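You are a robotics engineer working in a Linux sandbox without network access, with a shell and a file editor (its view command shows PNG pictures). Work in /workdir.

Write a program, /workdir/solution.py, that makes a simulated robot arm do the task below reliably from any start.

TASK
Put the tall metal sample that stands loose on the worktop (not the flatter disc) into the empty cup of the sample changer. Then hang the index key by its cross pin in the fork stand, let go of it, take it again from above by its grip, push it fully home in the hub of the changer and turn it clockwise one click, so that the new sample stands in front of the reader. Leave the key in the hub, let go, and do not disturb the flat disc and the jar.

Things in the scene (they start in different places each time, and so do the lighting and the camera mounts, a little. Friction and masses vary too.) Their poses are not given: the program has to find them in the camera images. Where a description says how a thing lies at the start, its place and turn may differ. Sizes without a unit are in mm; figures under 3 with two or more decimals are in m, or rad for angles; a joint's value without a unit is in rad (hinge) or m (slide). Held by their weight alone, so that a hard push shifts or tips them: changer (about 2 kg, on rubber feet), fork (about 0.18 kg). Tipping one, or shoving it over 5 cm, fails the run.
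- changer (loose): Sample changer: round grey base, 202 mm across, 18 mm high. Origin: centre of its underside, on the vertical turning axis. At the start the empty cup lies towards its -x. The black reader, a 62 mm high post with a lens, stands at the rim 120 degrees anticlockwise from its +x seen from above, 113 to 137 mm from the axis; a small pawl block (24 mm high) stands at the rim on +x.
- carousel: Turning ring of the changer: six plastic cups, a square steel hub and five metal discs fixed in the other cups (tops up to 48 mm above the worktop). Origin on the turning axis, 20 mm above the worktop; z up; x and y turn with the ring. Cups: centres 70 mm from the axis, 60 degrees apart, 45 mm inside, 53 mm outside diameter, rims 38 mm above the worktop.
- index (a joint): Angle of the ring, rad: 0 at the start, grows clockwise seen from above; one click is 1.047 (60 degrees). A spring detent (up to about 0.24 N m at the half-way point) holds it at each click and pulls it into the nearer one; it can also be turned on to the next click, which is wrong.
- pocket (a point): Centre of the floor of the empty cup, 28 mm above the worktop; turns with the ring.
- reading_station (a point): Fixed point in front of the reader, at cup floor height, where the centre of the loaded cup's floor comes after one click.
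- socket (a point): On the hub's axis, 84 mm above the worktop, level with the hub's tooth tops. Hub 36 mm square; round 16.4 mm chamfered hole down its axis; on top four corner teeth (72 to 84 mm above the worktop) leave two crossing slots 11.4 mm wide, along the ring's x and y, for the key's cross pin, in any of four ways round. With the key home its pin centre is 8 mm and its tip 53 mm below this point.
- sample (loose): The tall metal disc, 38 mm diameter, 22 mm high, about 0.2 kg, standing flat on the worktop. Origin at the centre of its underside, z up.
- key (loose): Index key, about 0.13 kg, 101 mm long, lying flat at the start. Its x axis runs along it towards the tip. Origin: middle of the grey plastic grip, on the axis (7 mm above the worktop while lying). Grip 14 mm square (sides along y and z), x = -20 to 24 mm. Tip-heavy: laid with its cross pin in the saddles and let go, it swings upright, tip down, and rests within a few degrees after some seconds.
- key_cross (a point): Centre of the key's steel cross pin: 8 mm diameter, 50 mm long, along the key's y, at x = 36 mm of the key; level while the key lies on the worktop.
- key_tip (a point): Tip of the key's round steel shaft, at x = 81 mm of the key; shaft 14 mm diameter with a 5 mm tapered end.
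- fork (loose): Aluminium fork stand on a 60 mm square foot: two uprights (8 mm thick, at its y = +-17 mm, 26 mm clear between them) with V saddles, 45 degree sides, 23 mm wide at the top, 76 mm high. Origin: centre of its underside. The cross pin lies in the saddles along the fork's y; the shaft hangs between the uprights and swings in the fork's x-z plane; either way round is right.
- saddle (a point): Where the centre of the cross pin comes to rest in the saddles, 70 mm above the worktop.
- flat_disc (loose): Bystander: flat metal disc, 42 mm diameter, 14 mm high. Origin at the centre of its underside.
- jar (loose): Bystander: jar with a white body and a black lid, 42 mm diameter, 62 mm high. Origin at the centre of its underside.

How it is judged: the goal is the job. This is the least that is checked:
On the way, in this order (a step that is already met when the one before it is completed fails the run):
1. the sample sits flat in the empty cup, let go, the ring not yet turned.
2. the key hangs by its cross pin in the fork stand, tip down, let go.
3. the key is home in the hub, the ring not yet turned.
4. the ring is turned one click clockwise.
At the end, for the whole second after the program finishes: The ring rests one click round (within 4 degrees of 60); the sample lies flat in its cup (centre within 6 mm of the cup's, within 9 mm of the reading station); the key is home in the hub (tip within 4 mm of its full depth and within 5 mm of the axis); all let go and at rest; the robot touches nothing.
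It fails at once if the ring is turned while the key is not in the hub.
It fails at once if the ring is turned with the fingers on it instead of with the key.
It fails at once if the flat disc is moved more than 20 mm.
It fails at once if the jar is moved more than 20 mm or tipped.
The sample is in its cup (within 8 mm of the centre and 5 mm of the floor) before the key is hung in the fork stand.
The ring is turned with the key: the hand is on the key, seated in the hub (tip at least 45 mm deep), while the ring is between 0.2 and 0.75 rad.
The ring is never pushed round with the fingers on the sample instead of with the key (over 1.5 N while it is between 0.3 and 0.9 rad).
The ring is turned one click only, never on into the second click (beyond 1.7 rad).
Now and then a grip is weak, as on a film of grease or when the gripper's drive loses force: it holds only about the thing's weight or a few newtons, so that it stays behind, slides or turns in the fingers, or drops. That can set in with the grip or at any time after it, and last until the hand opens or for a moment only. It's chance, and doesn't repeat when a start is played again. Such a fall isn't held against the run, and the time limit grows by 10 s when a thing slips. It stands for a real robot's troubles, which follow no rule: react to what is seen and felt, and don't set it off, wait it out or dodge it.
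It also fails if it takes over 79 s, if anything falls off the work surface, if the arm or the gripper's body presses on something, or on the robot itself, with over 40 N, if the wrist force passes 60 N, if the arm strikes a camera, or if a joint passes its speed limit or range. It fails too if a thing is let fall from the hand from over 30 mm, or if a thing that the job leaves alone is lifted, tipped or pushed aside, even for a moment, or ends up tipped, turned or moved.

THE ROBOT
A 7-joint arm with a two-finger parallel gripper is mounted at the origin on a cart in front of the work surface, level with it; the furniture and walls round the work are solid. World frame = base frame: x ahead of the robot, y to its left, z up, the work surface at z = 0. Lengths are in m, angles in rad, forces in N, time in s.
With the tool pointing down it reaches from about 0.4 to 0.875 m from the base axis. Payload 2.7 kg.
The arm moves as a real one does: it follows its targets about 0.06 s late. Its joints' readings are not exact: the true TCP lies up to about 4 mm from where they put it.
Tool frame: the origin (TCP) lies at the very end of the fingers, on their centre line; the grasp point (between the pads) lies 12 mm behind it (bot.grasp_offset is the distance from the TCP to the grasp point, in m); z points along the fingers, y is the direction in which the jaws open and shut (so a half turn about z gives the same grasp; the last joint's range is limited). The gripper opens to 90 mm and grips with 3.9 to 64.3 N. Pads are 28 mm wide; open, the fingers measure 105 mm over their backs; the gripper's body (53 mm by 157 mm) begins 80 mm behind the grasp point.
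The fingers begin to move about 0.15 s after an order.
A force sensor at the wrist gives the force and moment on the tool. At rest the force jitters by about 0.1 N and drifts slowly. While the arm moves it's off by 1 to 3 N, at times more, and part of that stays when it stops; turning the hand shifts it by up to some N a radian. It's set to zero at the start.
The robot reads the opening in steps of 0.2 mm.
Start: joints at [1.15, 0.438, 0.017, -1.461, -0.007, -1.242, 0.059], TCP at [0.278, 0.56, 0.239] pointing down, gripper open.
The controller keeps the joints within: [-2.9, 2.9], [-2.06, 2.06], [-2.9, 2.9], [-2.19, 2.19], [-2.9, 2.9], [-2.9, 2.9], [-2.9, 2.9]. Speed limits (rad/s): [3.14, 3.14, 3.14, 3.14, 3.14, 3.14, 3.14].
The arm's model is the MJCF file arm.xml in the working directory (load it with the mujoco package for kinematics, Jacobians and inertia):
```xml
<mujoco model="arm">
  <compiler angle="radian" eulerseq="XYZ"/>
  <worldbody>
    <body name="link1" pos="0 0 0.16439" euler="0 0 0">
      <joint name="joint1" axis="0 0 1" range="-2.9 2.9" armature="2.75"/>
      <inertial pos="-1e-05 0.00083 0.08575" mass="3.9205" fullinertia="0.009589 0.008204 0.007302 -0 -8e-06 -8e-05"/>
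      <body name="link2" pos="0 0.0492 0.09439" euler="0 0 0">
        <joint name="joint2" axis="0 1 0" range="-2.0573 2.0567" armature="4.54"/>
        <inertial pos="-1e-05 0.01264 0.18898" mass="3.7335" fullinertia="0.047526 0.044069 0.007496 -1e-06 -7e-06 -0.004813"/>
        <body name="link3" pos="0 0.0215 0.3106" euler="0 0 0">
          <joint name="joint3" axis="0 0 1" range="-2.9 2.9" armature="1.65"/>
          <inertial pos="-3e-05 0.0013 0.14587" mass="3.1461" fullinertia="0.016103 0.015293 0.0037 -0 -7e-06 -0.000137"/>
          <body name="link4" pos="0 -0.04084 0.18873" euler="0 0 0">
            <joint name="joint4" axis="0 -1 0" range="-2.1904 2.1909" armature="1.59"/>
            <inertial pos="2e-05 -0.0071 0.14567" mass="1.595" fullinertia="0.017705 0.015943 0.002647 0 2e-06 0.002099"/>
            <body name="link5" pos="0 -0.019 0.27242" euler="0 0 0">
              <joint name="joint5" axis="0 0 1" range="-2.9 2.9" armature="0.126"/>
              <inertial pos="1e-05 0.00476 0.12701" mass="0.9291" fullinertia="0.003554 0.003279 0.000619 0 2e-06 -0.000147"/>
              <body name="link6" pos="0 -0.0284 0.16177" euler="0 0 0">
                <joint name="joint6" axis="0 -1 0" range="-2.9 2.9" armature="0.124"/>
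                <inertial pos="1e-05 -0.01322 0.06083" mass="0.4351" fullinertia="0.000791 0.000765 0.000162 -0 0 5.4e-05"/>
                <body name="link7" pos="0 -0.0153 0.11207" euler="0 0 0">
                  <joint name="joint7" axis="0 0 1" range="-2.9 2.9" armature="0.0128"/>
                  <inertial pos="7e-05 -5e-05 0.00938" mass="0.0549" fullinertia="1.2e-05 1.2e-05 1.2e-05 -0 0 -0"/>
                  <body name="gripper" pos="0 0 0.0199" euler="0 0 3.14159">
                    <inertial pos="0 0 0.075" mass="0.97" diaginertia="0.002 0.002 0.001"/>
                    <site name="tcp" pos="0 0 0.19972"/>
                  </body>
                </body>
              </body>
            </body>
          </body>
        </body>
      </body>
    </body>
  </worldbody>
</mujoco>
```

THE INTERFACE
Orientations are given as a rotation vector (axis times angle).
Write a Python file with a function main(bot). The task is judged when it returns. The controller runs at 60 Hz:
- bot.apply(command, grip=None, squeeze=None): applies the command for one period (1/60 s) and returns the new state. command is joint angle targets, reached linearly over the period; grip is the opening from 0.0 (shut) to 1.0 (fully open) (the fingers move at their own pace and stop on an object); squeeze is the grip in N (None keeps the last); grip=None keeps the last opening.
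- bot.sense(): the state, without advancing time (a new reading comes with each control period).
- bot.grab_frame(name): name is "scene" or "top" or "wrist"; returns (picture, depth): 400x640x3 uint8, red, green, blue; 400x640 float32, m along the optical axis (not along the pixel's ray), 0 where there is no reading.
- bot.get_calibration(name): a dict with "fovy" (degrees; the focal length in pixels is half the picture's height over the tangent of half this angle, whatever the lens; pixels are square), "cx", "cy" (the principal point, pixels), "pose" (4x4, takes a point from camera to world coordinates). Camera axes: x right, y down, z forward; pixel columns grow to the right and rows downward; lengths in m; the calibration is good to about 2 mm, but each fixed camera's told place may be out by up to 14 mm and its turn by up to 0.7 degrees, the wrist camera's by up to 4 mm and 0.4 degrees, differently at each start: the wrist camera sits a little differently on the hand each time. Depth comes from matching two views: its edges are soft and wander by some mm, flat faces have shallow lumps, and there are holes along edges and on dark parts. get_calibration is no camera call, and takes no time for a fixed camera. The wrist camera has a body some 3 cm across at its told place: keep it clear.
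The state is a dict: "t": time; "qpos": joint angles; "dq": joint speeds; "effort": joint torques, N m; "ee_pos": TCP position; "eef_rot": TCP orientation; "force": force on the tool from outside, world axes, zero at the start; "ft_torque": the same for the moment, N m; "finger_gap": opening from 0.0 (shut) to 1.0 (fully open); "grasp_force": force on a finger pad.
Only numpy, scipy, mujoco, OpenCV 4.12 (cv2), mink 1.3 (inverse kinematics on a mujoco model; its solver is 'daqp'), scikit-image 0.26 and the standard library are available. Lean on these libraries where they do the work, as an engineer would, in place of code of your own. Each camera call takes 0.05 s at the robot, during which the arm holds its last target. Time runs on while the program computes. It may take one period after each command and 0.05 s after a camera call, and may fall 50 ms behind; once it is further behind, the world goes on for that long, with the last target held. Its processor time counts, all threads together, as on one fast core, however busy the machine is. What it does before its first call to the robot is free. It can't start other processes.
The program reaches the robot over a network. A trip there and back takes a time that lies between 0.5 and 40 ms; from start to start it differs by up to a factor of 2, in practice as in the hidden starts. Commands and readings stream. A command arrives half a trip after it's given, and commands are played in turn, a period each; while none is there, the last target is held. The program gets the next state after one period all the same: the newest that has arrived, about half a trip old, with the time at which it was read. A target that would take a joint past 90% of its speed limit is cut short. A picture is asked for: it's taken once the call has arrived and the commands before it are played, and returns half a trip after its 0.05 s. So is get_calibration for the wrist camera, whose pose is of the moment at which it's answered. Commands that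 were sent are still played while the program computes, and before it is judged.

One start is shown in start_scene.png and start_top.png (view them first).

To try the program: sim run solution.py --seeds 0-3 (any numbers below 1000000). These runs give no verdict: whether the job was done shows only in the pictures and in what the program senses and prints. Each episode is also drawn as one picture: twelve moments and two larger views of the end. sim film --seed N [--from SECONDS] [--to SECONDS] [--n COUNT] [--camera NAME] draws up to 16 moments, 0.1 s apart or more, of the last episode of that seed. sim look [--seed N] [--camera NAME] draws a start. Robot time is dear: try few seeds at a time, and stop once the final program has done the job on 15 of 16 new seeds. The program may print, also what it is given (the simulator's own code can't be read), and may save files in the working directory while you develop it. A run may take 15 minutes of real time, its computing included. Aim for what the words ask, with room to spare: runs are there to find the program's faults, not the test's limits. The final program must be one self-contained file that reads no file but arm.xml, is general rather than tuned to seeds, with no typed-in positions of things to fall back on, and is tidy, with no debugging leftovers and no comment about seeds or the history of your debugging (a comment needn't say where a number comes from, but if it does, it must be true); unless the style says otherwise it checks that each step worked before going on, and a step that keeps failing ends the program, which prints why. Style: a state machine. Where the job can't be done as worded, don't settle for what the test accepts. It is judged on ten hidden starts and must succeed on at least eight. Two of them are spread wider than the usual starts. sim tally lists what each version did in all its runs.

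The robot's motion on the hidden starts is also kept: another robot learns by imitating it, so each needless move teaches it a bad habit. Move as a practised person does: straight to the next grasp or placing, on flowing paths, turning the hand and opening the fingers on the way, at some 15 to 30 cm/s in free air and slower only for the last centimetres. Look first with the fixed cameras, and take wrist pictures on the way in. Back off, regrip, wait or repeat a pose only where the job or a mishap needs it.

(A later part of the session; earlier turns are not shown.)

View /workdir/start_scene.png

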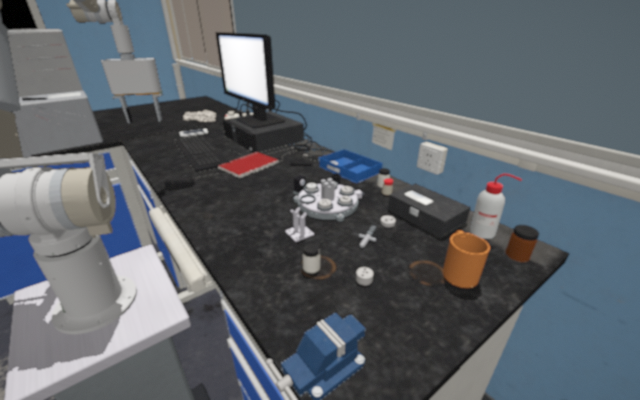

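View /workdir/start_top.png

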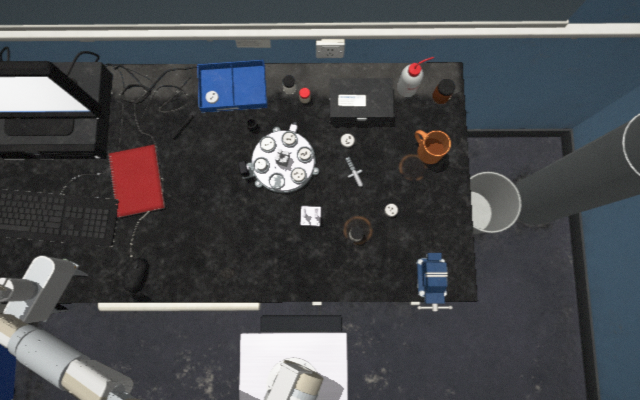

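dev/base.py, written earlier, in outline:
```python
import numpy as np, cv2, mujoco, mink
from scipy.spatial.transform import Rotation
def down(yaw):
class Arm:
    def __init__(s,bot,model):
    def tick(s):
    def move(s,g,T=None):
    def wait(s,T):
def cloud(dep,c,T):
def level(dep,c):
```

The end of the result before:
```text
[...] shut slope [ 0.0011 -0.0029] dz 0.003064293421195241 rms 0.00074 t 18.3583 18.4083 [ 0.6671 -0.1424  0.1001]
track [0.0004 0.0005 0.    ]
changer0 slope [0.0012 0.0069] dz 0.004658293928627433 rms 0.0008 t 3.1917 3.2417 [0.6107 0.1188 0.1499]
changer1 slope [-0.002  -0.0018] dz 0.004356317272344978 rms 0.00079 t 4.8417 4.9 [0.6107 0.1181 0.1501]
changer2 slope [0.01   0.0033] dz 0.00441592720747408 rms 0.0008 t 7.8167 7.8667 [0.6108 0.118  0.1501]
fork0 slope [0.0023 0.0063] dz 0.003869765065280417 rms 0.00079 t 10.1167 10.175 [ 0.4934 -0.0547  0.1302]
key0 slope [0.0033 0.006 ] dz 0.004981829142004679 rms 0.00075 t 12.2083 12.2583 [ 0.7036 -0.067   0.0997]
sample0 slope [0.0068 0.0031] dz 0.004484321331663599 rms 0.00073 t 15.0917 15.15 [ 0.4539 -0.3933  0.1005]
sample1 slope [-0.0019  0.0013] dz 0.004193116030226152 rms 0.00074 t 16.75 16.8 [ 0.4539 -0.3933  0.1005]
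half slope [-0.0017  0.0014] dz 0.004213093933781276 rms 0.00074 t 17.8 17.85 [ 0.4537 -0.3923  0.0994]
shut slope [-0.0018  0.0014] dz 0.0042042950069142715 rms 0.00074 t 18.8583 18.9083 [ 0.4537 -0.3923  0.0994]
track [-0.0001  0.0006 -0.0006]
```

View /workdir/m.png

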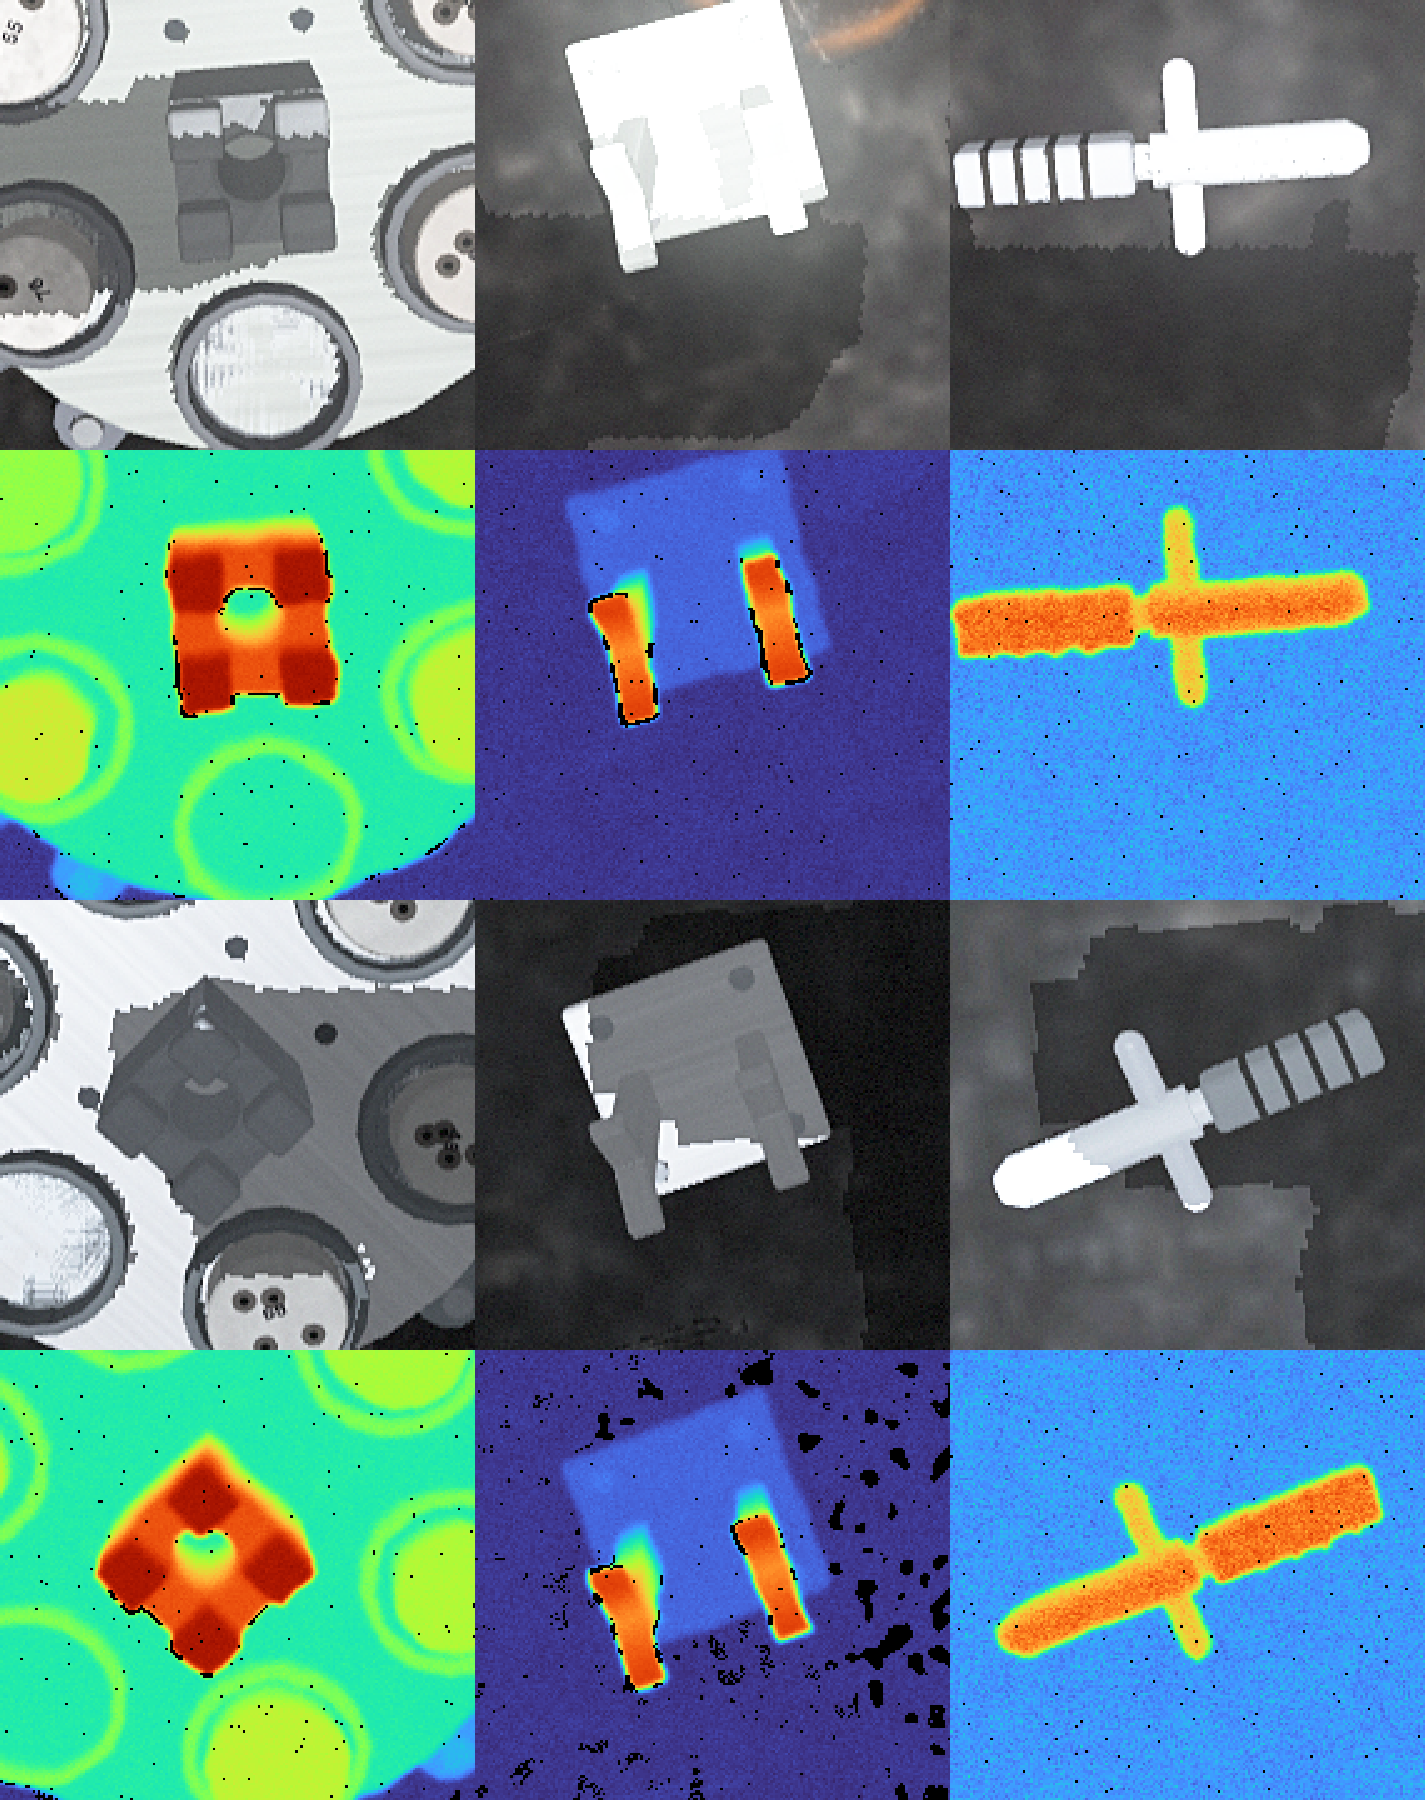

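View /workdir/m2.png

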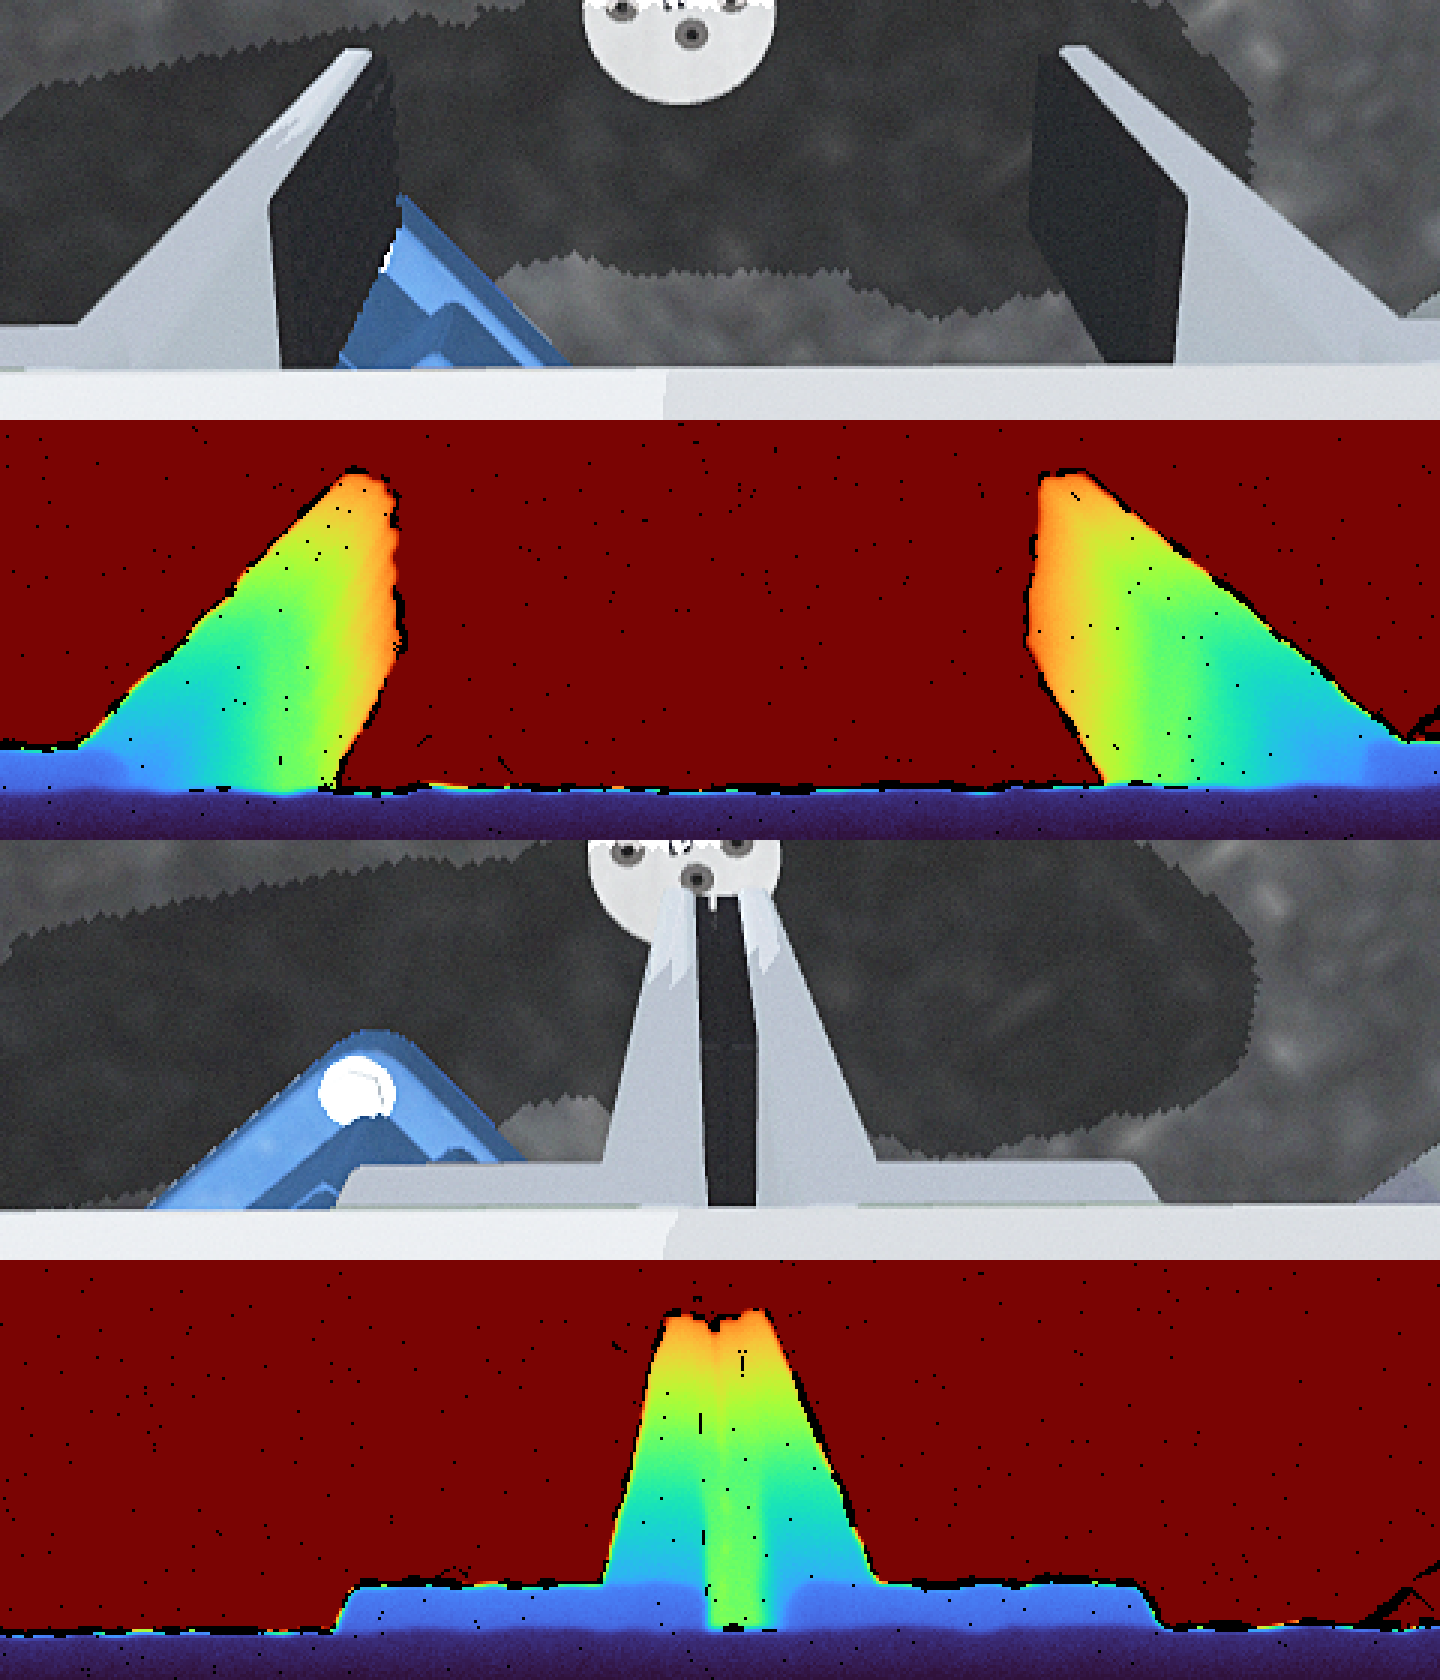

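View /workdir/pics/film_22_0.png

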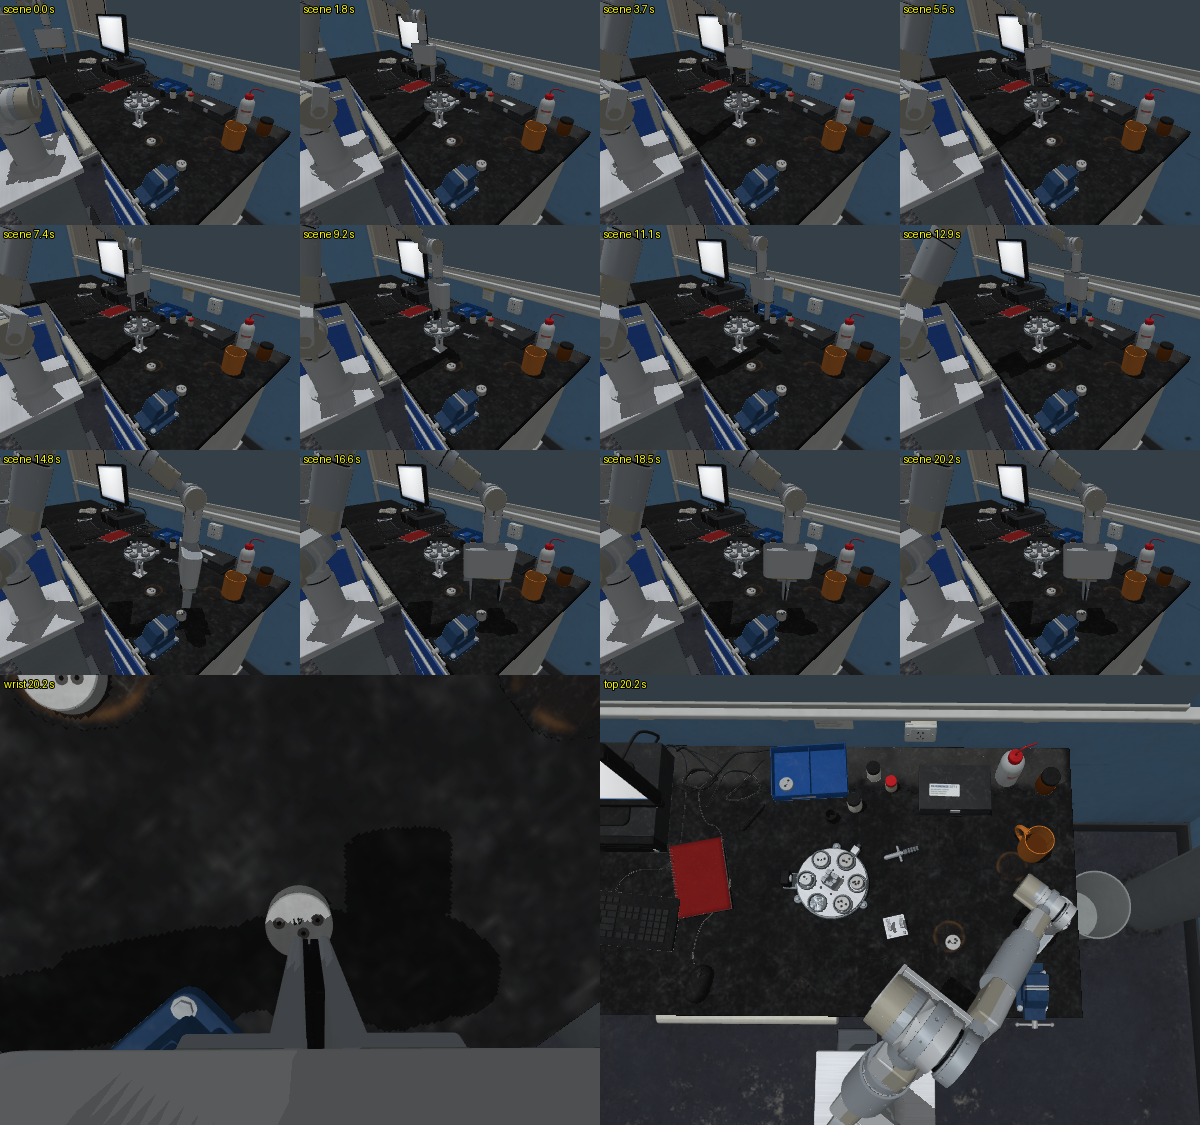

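```bash
cd /workdir; python -c "import matplotlib" ; cat > dev/plot.py <<'E'
import numpy as np, cv2
def scatter(pts,xr,yr,scale,cols=None,grid=10):
    """pts in mm"""
    W=int((xr[1]-xr[0])*scale);H=int((yr[1]-yr[0])*scale); im=np.full((H,W,3),255,np.uint8)
    for x in range(int(np.ceil(xr[0]/grid)*grid),int(xr[1]),grid):
        u=int((x-xr[0])*scale); im[:,u]=200; cv2.putText(im,str(x),(u+1,H-3),0,.35,(0,0,0))
    for y in range(int(np.ceil(yr[0]/grid)*grid),int(yr[1]),grid):
        v=min(H-1,int((yr[1]-y)*scale)); im[v]=200; cv2.putText(im,str(y),(1,v-2),0,.35,(0,0,0))
    C=[(255,0,0),(0,0,255),(0,160,0),(0,140,200),(160,0,160)]
    for k,p in enumerate(pts):
        u=((p[:,0]-xr[0])*scale).astype(int); v=((yr[1]-p[:,1])*scale).astype(int); m=(u>=0)&(u<W)&(v>=0)&(v<H)
        im[v[m],u[m]]=C[k%5]
    return im
def curves(t,ys,W=1400,H=200,name=''):
    im=np.full((H,W,3),255,np.uint8); ys=np.atleast_2d(np.array(ys).T) ; lo,hi=ys.min(),ys.max()+1e-9
    C=[(0,0,255),(0,160,0),(255,0,0),(0,140,200),(160,0,160)]
    X=lambda t_:((t_-t[0])/(t[-1]-t[0])*(W-1))
    for s in np.arange(np.ceil(t[0]),t[-1],1): im[:,int(X(s))]=220; cv2.putText(im,str(int(s)),(int(X(s)),H-3),0,.35,(0,0,0))
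    if lo<0<hi: im[int(hi/(hi-lo)*(H-1))]=180
    for k,y in enumerate(ys): cv2.polylines(im,[np.c_[X(t),(hi-y)/(hi-lo)*(H-1)].astype(np.int32)],False,C[k%5])
    cv2.putText(im,'%s %.4g..%.4g'%(name,lo,hi),(3,12),0,.45,(0,0,0)); im[-1]=0
    return im
E
cat > dev/v5.py <<'E'
import sys; sys.path.insert(0,'dev')
from base import *
from plot import *
import pickle,glob
Ps=[]
for f in sorted(glob.glob('data/p0*'))[:2]:
    d=pickle.load(open(f,'rb')); (im,dep),c=d['wrist']; s=d['s']
    T=np.eye(4);T[:3,:3]=Rotation.from_rotvec(s['eef_rot']).as_matrix();T[:3,3]=s['ee_pos']
    P=cloud(dep,c,np.linalg.inv(T)@c['pose'])[(dep>0)&(dep<.22)]*1e3; Ps.append(P)
a=scatter([P[:,[1,2]] for P in Ps],(-90,90),(-120,10),6)
b=scatter([P[:,[0,2]] for P in Ps],(-25,40),(-120,10),6)
c=scatter([P[:,[1,0]] for P in Ps],(-90,155),(-25,40),6)
cv2.imwrite('m.png',np.vstack([np.hstack([a,b]),c]))
E
python dev/v5.py
```

View /workdir/m.png

```text
Traceback (most recent call last):
  File "<string>", line 1, in <module>
    import matplotlib
ModuleNotFoundError: No module named 'matplotlib'
```

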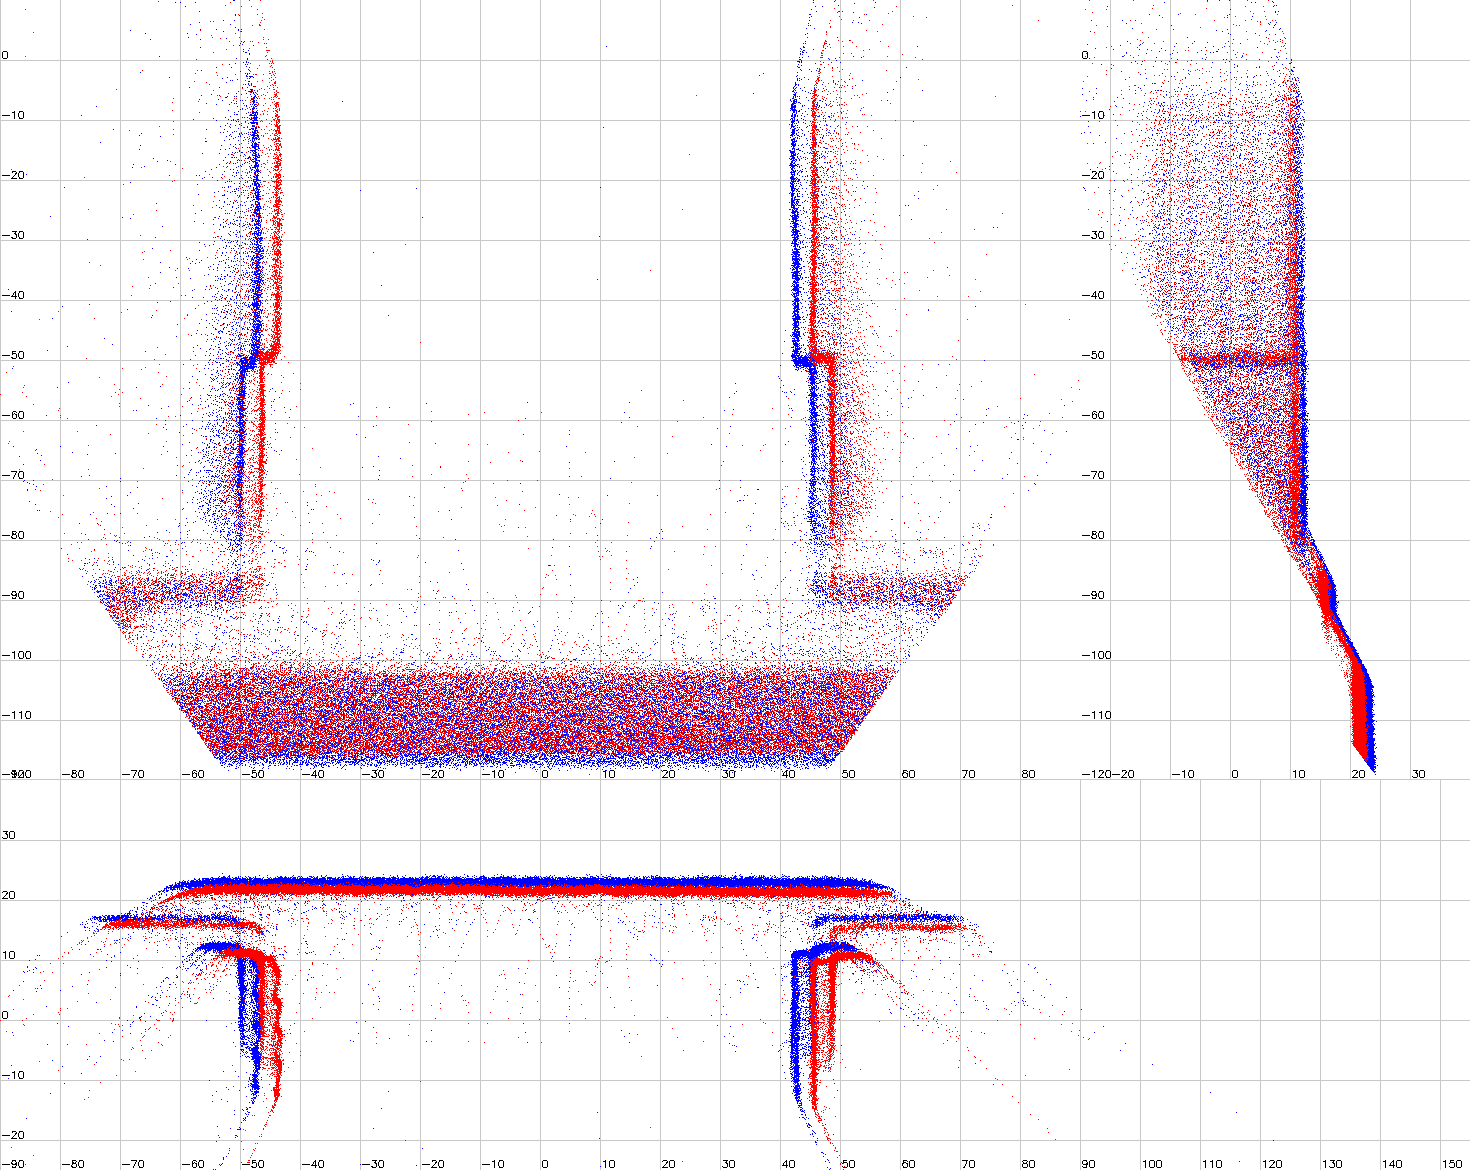

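```bash
cd /workdir; cat > dev/v6.py <<'E'
import sys; sys.path.insert(0,'dev')
from base import *
import pickle,glob
np.set_printoptions(precision=2,suppress=True,linewidth=200)
def plane(A,b):
    k=np.ones(len(b),bool); w=np.r_[np.zeros(A.shape[1]-1),np.median(b)]
    for tol in (1.5,1,.7): k=abs(b-A@w)<tol; w=np.linalg.lstsq(A[k],b[k],rcond=None)[0]
    return w
def feats(dep,c,s,ret=False):
    T=np.eye(4);T[:3,:3]=Rotation.from_rotvec(s['eef_rot']).as_matrix();T[:3,3]=s['ee_pos']
    P=cloud(dep,c,np.linalg.inv(T)@c['pose'])[(dep>0)&(dep<.22)]*1e3
    x,y,z=P.T; o=np.ones(len(x))
    m=(z<-106)&(abs(y)<40); wb=plane(np.c_[y,z+110,o][m],x[m]); xb=wb[2]
    out=[]
    for sg in (1,-1):
        m=(z>-42)&(z<-12)&(abs(x-xb+24)<7)&(sg*y>35); out.append(plane(np.c_[x,z+27,o][m],y[m]))
    yc=(out[0][2]+out[1][2])/2; gap=out[0][2]-out[1][2]; ya=abs(y-yc)
    m=(z>-75)&(z<-30)&(ya>49.5)&(ya<52.5)&(abs(x-xb+11)<3); wf=plane(np.c_[y-yc,z+50,o][m],x[m])
    m=(abs(z+50)<7)&(ya>gap/2+1)&(ya<gap/2+2)&(abs(x-xb+22)<7); zs=[np.median(z[m&(sg*y>0)]) for sg in (1,-1)]
    m=(z>-40)&(z<-15)&(abs(ya-gap/2)<1.2)
    return np.r_[xb,wb[:2]*57.3,yc,gap,(out[0][1]+out[1][1])/2*57.3,wf[2],wf[:2]*57.3,zs,np.percentile(x[m],[2,98])]
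print('xb  roll pitch | yc gap ytilt | xf roll pitch | zs zs| padx')
A=[]
for f in sorted(glob.glob('data/p0*')):
    d=pickle.load(open(f,'rb')); (im,dep),c=d['wrist']; A.append(feats(dep,c,d['s'])); print(A[-1])
print(np.mean(A,0),np.std(A,0),sep='\n')
for f in sorted(glob.glob('data/p1*')):
    shots,log=pickle.load(open(f,'rb'));print()
    for tag,(im,dep),c,s,t0 in shots[2:-2]: print(feats(dep,c,s),tag)
    # changer hub centre at three yaws
    A=[];b=[]
    for tag,(im,dep),c,s,t0 in shots[3:6]:
        T,w=level(dep,c);P=cloud(dep,c,T); m=(dep>0)&(abs(P[...,2]-.084)<.003)&(np.linalg.norm(P[...,:2]-s['ee_pos'][:2],axis=2)<.06)
        p=P[m][:,:2].mean(0); R=Rotation.from_rotvec(s['eef_rot']).as_matrix()[:2,:2]; A.append(np.c_[np.eye(2),R]);b.append(p); print(p*1e3,np.median(P[m][:,2])*1e3)
    w,r,*_=np.linalg.lstsq(np.vstack(A),np.hstack(b),rcond=None);print('tool offset',w[2:]*1e3,np.sqrt(r)*1e3)
E
python dev/v6.py
```

```text
xb  roll pitch | yc gap ytilt | xf roll pitch | zs zs| padx
[ 22.88   0.03  -1.81  -2.35  89.42  -1.16  12.18  -0.04  -0.41 -50.27 -50.71 -12.93  11.13]
[ 21.59  -0.28  -1.82   1.    89.32   0.25  10.95  -0.22  -0.18 -49.67 -49.52 -14.43  10.06]
[ 24.58  -0.09  -1.67   0.34  89.51   0.46  13.81  -0.15  -0.43 -51.18 -51.48 -11.19  12.77]
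[ 22.43   0.02  -1.84   1.51  89.43  -0.73  11.74  -0.05   0.19 -51.13 -51.82 -13.31  10.95]
[ 27.41  -0.28  -1.54   1.48  89.51   0.16  16.68  -0.36   0.12 -48.86 -48.72  -7.66  15.83]
[ 25.57   0.14  -1.8    0.24  89.39  -0.89  14.7    0.13  -0.56 -47.12 -47.48  -9.61  13.93]
[ 24.3    0.02  -1.87   1.43  89.56  -0.07  13.54   0.03  -0.55 -53.02 -53.23 -11.44  12.67]
[ 24.55   0.13  -1.91  -0.83  89.66   0.28  13.6    0.15  -0.3  -51.16 -50.99 -11.12  12.79]
[ 24.17  -0.1   -1.49   1.95  89.33  -0.19  13.77  -0.14   0.05 -51.37 -51.28 -11.06  12.97]
[ 23.47  -0.23  -1.86  -1.12  89.43   0.32  12.75  -0.2   -0.17 -51.03 -50.84 -12.47  11.84]
[ 22.33   0.    -2.05  -2.3   89.14  -0.18  11.63  -0.02  -0.04 -48.29 -48.39 -13.22  10.77]
[ 21.39  -0.13  -2.21   1.61  89.88   0.21  10.66  -0.14  -0.25 -48.79 -48.14 -14.62   9.74]
[ 22.68  -0.08  -1.76   1.1   89.15  -0.46  12.1   -0.1    0.1  -50.76 -51.13 -12.95  11.21]
[ 25.65  -0.23  -1.61  -0.15  89.72  -0.28  15.11  -0.26   0.16 -52.56 -52.96 -10.14  14.19]
[ 23.96  -0.15  -1.57   2.52  89.67   0.67  13.6   -0.14   0.22 -51.86 -51.33 -11.55  12.77]
[ 25.24  -0.1   -1.9   -3.41  89.56   0.36  14.24  -0.18  -0.51 -52.45 -52.87 -10.99  13.04]
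[ 26.56  -0.32  -1.6   -0.2   89.57   0.24  15.94  -0.34  -0.05 -52.79 -52.41  -8.98  14.97]
[ 22.22  -0.31  -1.78   0.8   89.27   0.09  11.59  -0.41  -0.22 -53.3  -53.25 -13.45  10.81]
[ 22.38  -0.18  -2.17  -0.36  89.35   0.46  11.56  -0.22  -0.33 -52.35 -52.37 -13.61  10.8 ]
[ 23.32  -0.38  -1.55  -1.9   89.13  -0.43  12.86  -0.37   0.24 -50.32 -50.6  -11.77  12.07]
[ 23.83  -0.13  -1.79   0.07  89.45  -0.04  13.15  -0.15  -0.15 -50.91 -50.98 -11.83  12.27]
[1.62 0.15 0.2  1.59 0.19 0.48 1.61 0.15 0.26 1.65 1.69 1.78 1.59]

[ 22.85   0.03  -1.82  -2.36  89.42  -1.16  12.13  -0.03  -0.41 -50.2  -50.65 -12.97  11.08] start
[ 22.85   0.03  -1.87  -2.41  89.56  -0.9   12.12  -0.01  -0.13 -50.35 -50.57 -12.92  11.24] changer0
[ 22.88   0.01  -1.71  -2.4   89.4   -0.58  12.22  -0.01  -0.25 -50.47 -50.5  -13.15  11.14] changer1
[ 22.89   0.02  -1.78  -2.4   89.46  -0.66  12.12  -0.01  -0.31 -50.35 -50.47 -13.21  11.33] changer2
[ 22.89   0.04  -1.82  -2.41  89.48  -0.8   12.14   0.07  -0.18 -50.39 -50.78 -12.96  11.25] fork0
[ 22.9    0.01  -1.57  -2.45  89.6   -0.94  12.17  -0.01  -0.24 -50.35 -50.87 -13.15  11.29] key0
[ 22.84   0.03  -1.68  -2.47  89.43  -1.13  12.14  -0.04  -0.33 -50.37 -50.62 -13.12  11.25] sample0
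[ 22.93   0.04  -1.56  -2.46  89.44  -1.14  12.2   -0.04  -0.01 -50.35 -50.63 -13.05  11.19] sample1
[468.84 224.18] 84.46354004554671
[468.52 221.85] 84.43313920624543
[471.68 224.4 ] 84.4260188561326
tool offset [-0.5  -1.86] [0.38]

[ 22.44   0.02  -1.84   1.49  89.43  -0.73  11.74  -0.05   0.19 -51.16 -51.85 -13.31  10.96] start
[ 22.4    0.04  -2.1    1.53  89.47  -0.64  11.69  -0.02   0.13 -51.19 -51.76 -13.7   10.75] changer0
[ 22.36   0.03  -2.12   1.55  89.62  -1.22  11.6    0.05   0.16 -51.18 -52.   -13.73  10.82] changer1
[ 22.38   0.09  -2.08   1.53  89.55  -0.64  11.58   0.08   0.06 -51.09 -51.83 -13.79  10.78] changer2
[ 22.43   0.05  -2.01   1.63  89.39  -0.13  11.74   0.     0.15 -51.05 -51.76 -13.35  10.73] fork0
[ 22.43   0.06  -1.89   1.45  89.5   -0.69  11.68   0.05  -0.04 -51.06 -51.92 -13.36  10.97] key0
[ 22.45   0.06  -2.11   1.55  89.49  -0.97  11.72   0.05   0.21 -51.2  -51.97 -13.64  10.88] sample0
[ 22.42   0.    -1.92   1.52  89.35  -0.96  11.68   0.1    0.38 -51.1  -51.88 -13.75  10.86] sample1
[605.11 123.04] 84.19339413949125
[607.71 125.64] 84.18723098615976
[602.82 125.74] 84.15068118559051
tool offset [-0.55  2.44] [0.17]
```

```bash
cd /workdir; cat > dev/v7.py <<'E'
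import sys; sys.path.insert(0,'dev')
from base import *
from plot import *
import pickle,glob
shots,log=pickle.load(open(sorted(glob.glob('data/p1*'))[0],'rb'))
t=np.array([l[1]['t'] for l in log]); g=lambda k:np.array([l[1][k] for l in log]); c=np.array([l[0] for l in log])
e=g('ee_pos')
err=[np.abs(e[k:]-c[:len(c)-k,:3]).mean() for k in range(9)];print(err);k=int(np.argmin(err))
cv2.imwrite('m.png',np.vstack([curves(t,e,name='pos'),curves(t[k:],(e[k:]-c[:-k,:3])*1e3,name='err'),curves(t,g('force'),name='F'),curves(t,g('ft_torque'),name='M'),curves(t,g('finger_gap'),name='gap',H=120),curves(t,g('grasp_force'),name='gf',H=120),curves(t,g('qpos')[:,[2,3,4]],name='q3 4 5')]))
# fork and changer shapes
for tag,(im,dep),cc,s,t0 in shots:
    T,w=level(dep,cc) if tag in('fork0','changer0') else (None,None)
    if tag=='fork0':
        P=cloud(dep,cc,T)[dep>.2]*1e3; P=P[np.hypot(*(P[:,:2]-s['ee_pos'][:2]*1e3).T)<50]; top=P[P[:,2]>65]; m=top[:,:2].mean(0); ev,V=np.linalg.eigh(np.cov(top[:,:2].T)); Q=np.c_[(P[:,:2]-m)@V,P[:,2]]
        a=np.hstack([scatter([Q[:,[0,2]]],(-40,40),(-5,90),5),scatter([Q[:,[1,2]]],(-40,40),(-5,90),5),scatter([Q[Q[:,2]>62][:,:2],Q[Q[:,2]>73][:,:2]],(-60,60),(-45,50),5)])
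    if tag=='changer0':
        P=cloud(dep,cc,T)[dep>.2]*1e3; m=P[(P[:,2]>81)&(P[:,2]<88)][:,:2].mean(0); r=np.hypot(*(P[:,:2]-m).T)
        b=scatter([np.c_[r,P[:,2]]],(0,280),(-5,90),5)
cv2.imwrite('m2.png',np.vstack([a,b]))
E
python dev/v7.py
```

View /workdir/m.png

View /workdir/m2.png

```text
[np.float64(0.002967580654681974), np.float64(0.0023602273689436832), np.float64(0.001754961231610297), np.float64(0.0011724804725551723), np.float64(0.0008060316145055802), np.float64(0.0011975988012677089), np.float64(0.0017345976021506903), np.float64(0.002320573876246395), np.float64(0.00292887426593526)]
```

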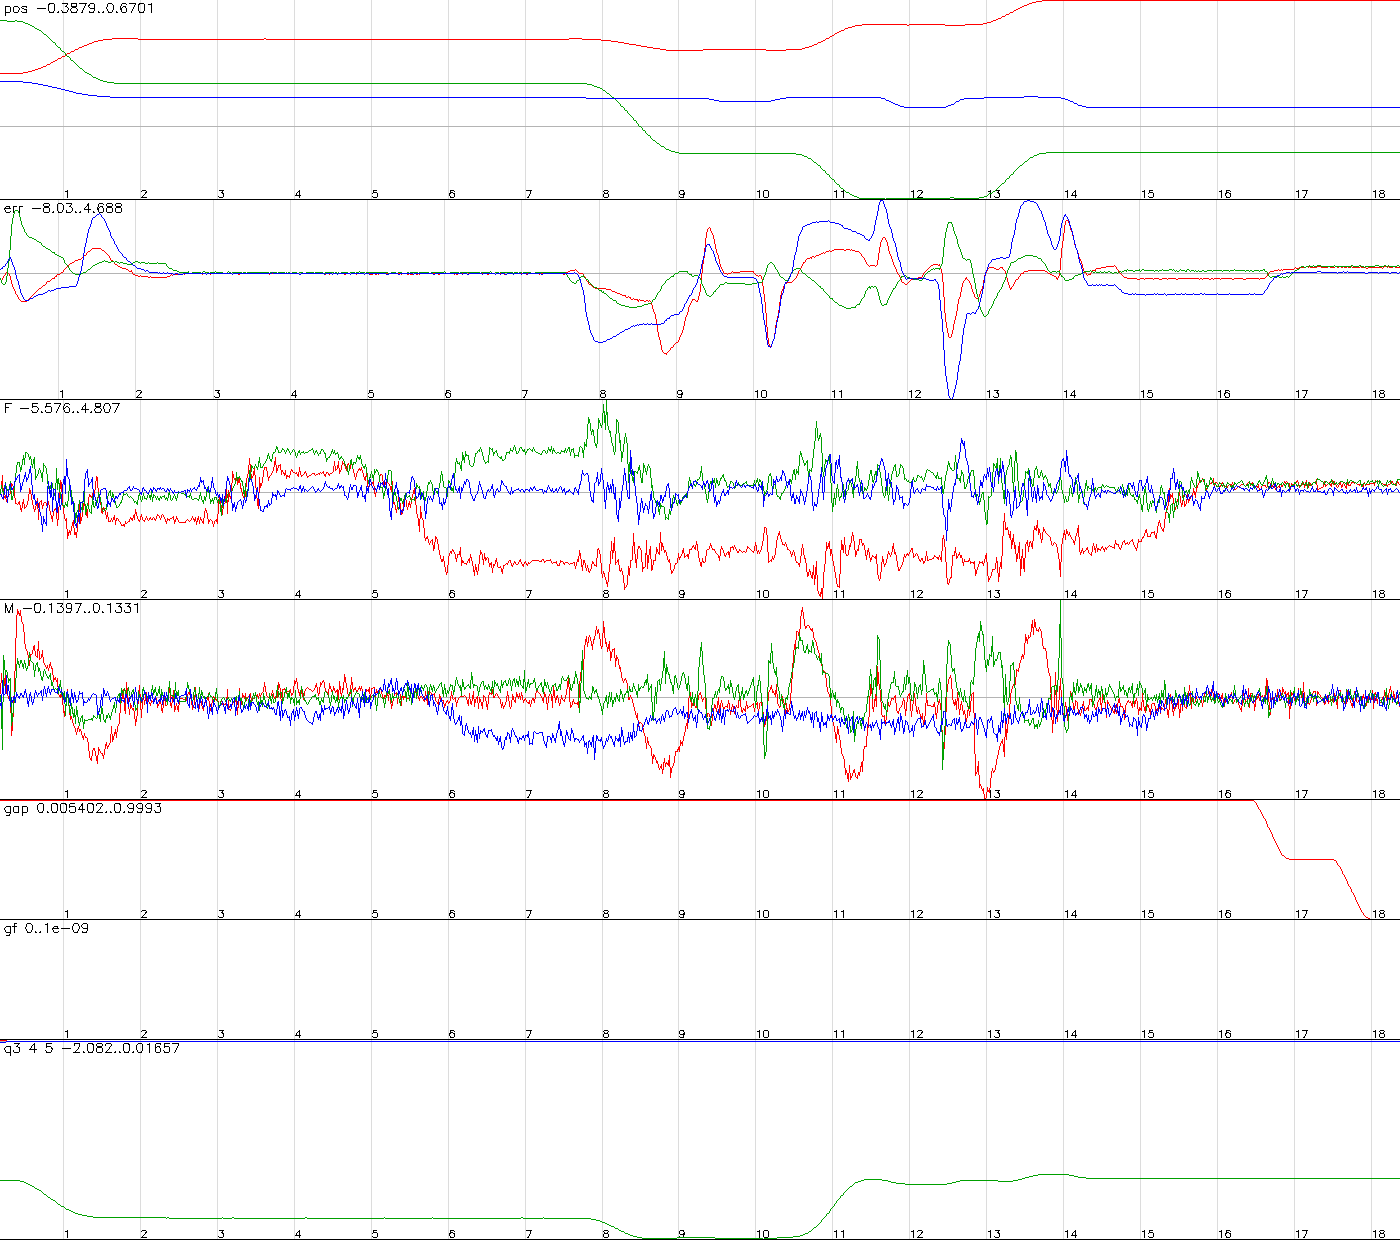

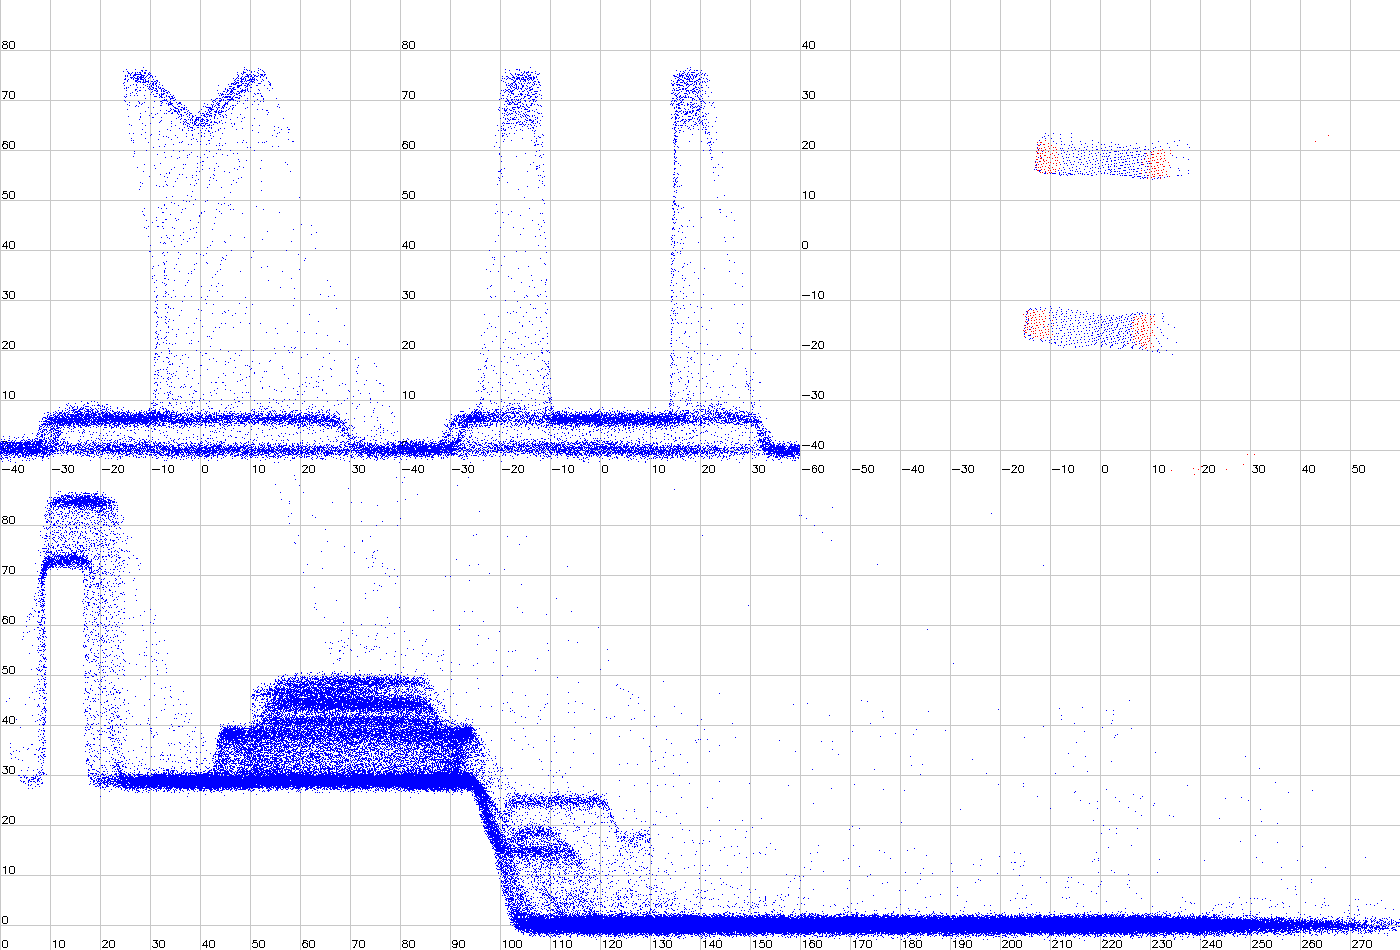

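```bash
cd /workdir; cat > dev/v8.py <<'E'
import sys; sys.path.insert(0,'dev')
from base import *
from plot import *
import pickle,glob
model=mujoco.MjModel.from_xml_path('arm.xml')
shots,log=pickle.load(open(sorted(glob.glob('data/p1*'))[0],'rb'))
class B:
    def sense(s): return shots[0][3]
    def apply(s,q,**k): Q.append(q.copy()); return None
Q=[]; a=Arm(B(),model)
import time;t0=time.process_time()
for p,s in log: a.pose=p; a.tick()
print((time.process_time()-t0)/len(log))
Q=np.array(Q); t=np.array([l[1]['t'] for l in log]); q=np.array([l[1]['qpos'] for l in log]); ef=np.array([l[1]['effort'] for l in log])
sl=(t[4:]>7)&(t[4:]<17); e=(Q[:-4]-q[4:])[sl]; v=np.gradient(Q,axis=0)[:-4][sl]*60; tt=t[4:][sl]
cv2.imwrite('m.png',np.vstack([curves(tt,np.c_[e[:,j]*1e3,v[:,j]*10],name='j%d err mrad, v*10'%(j+1)) for j in (0,1,3,5,6)]+[curves(tt,ef[4:][sl][:,0],name='tau1')]))
E
python dev/v8.py
```

View /workdir/m.png

```text
0.00014580411267605626
```

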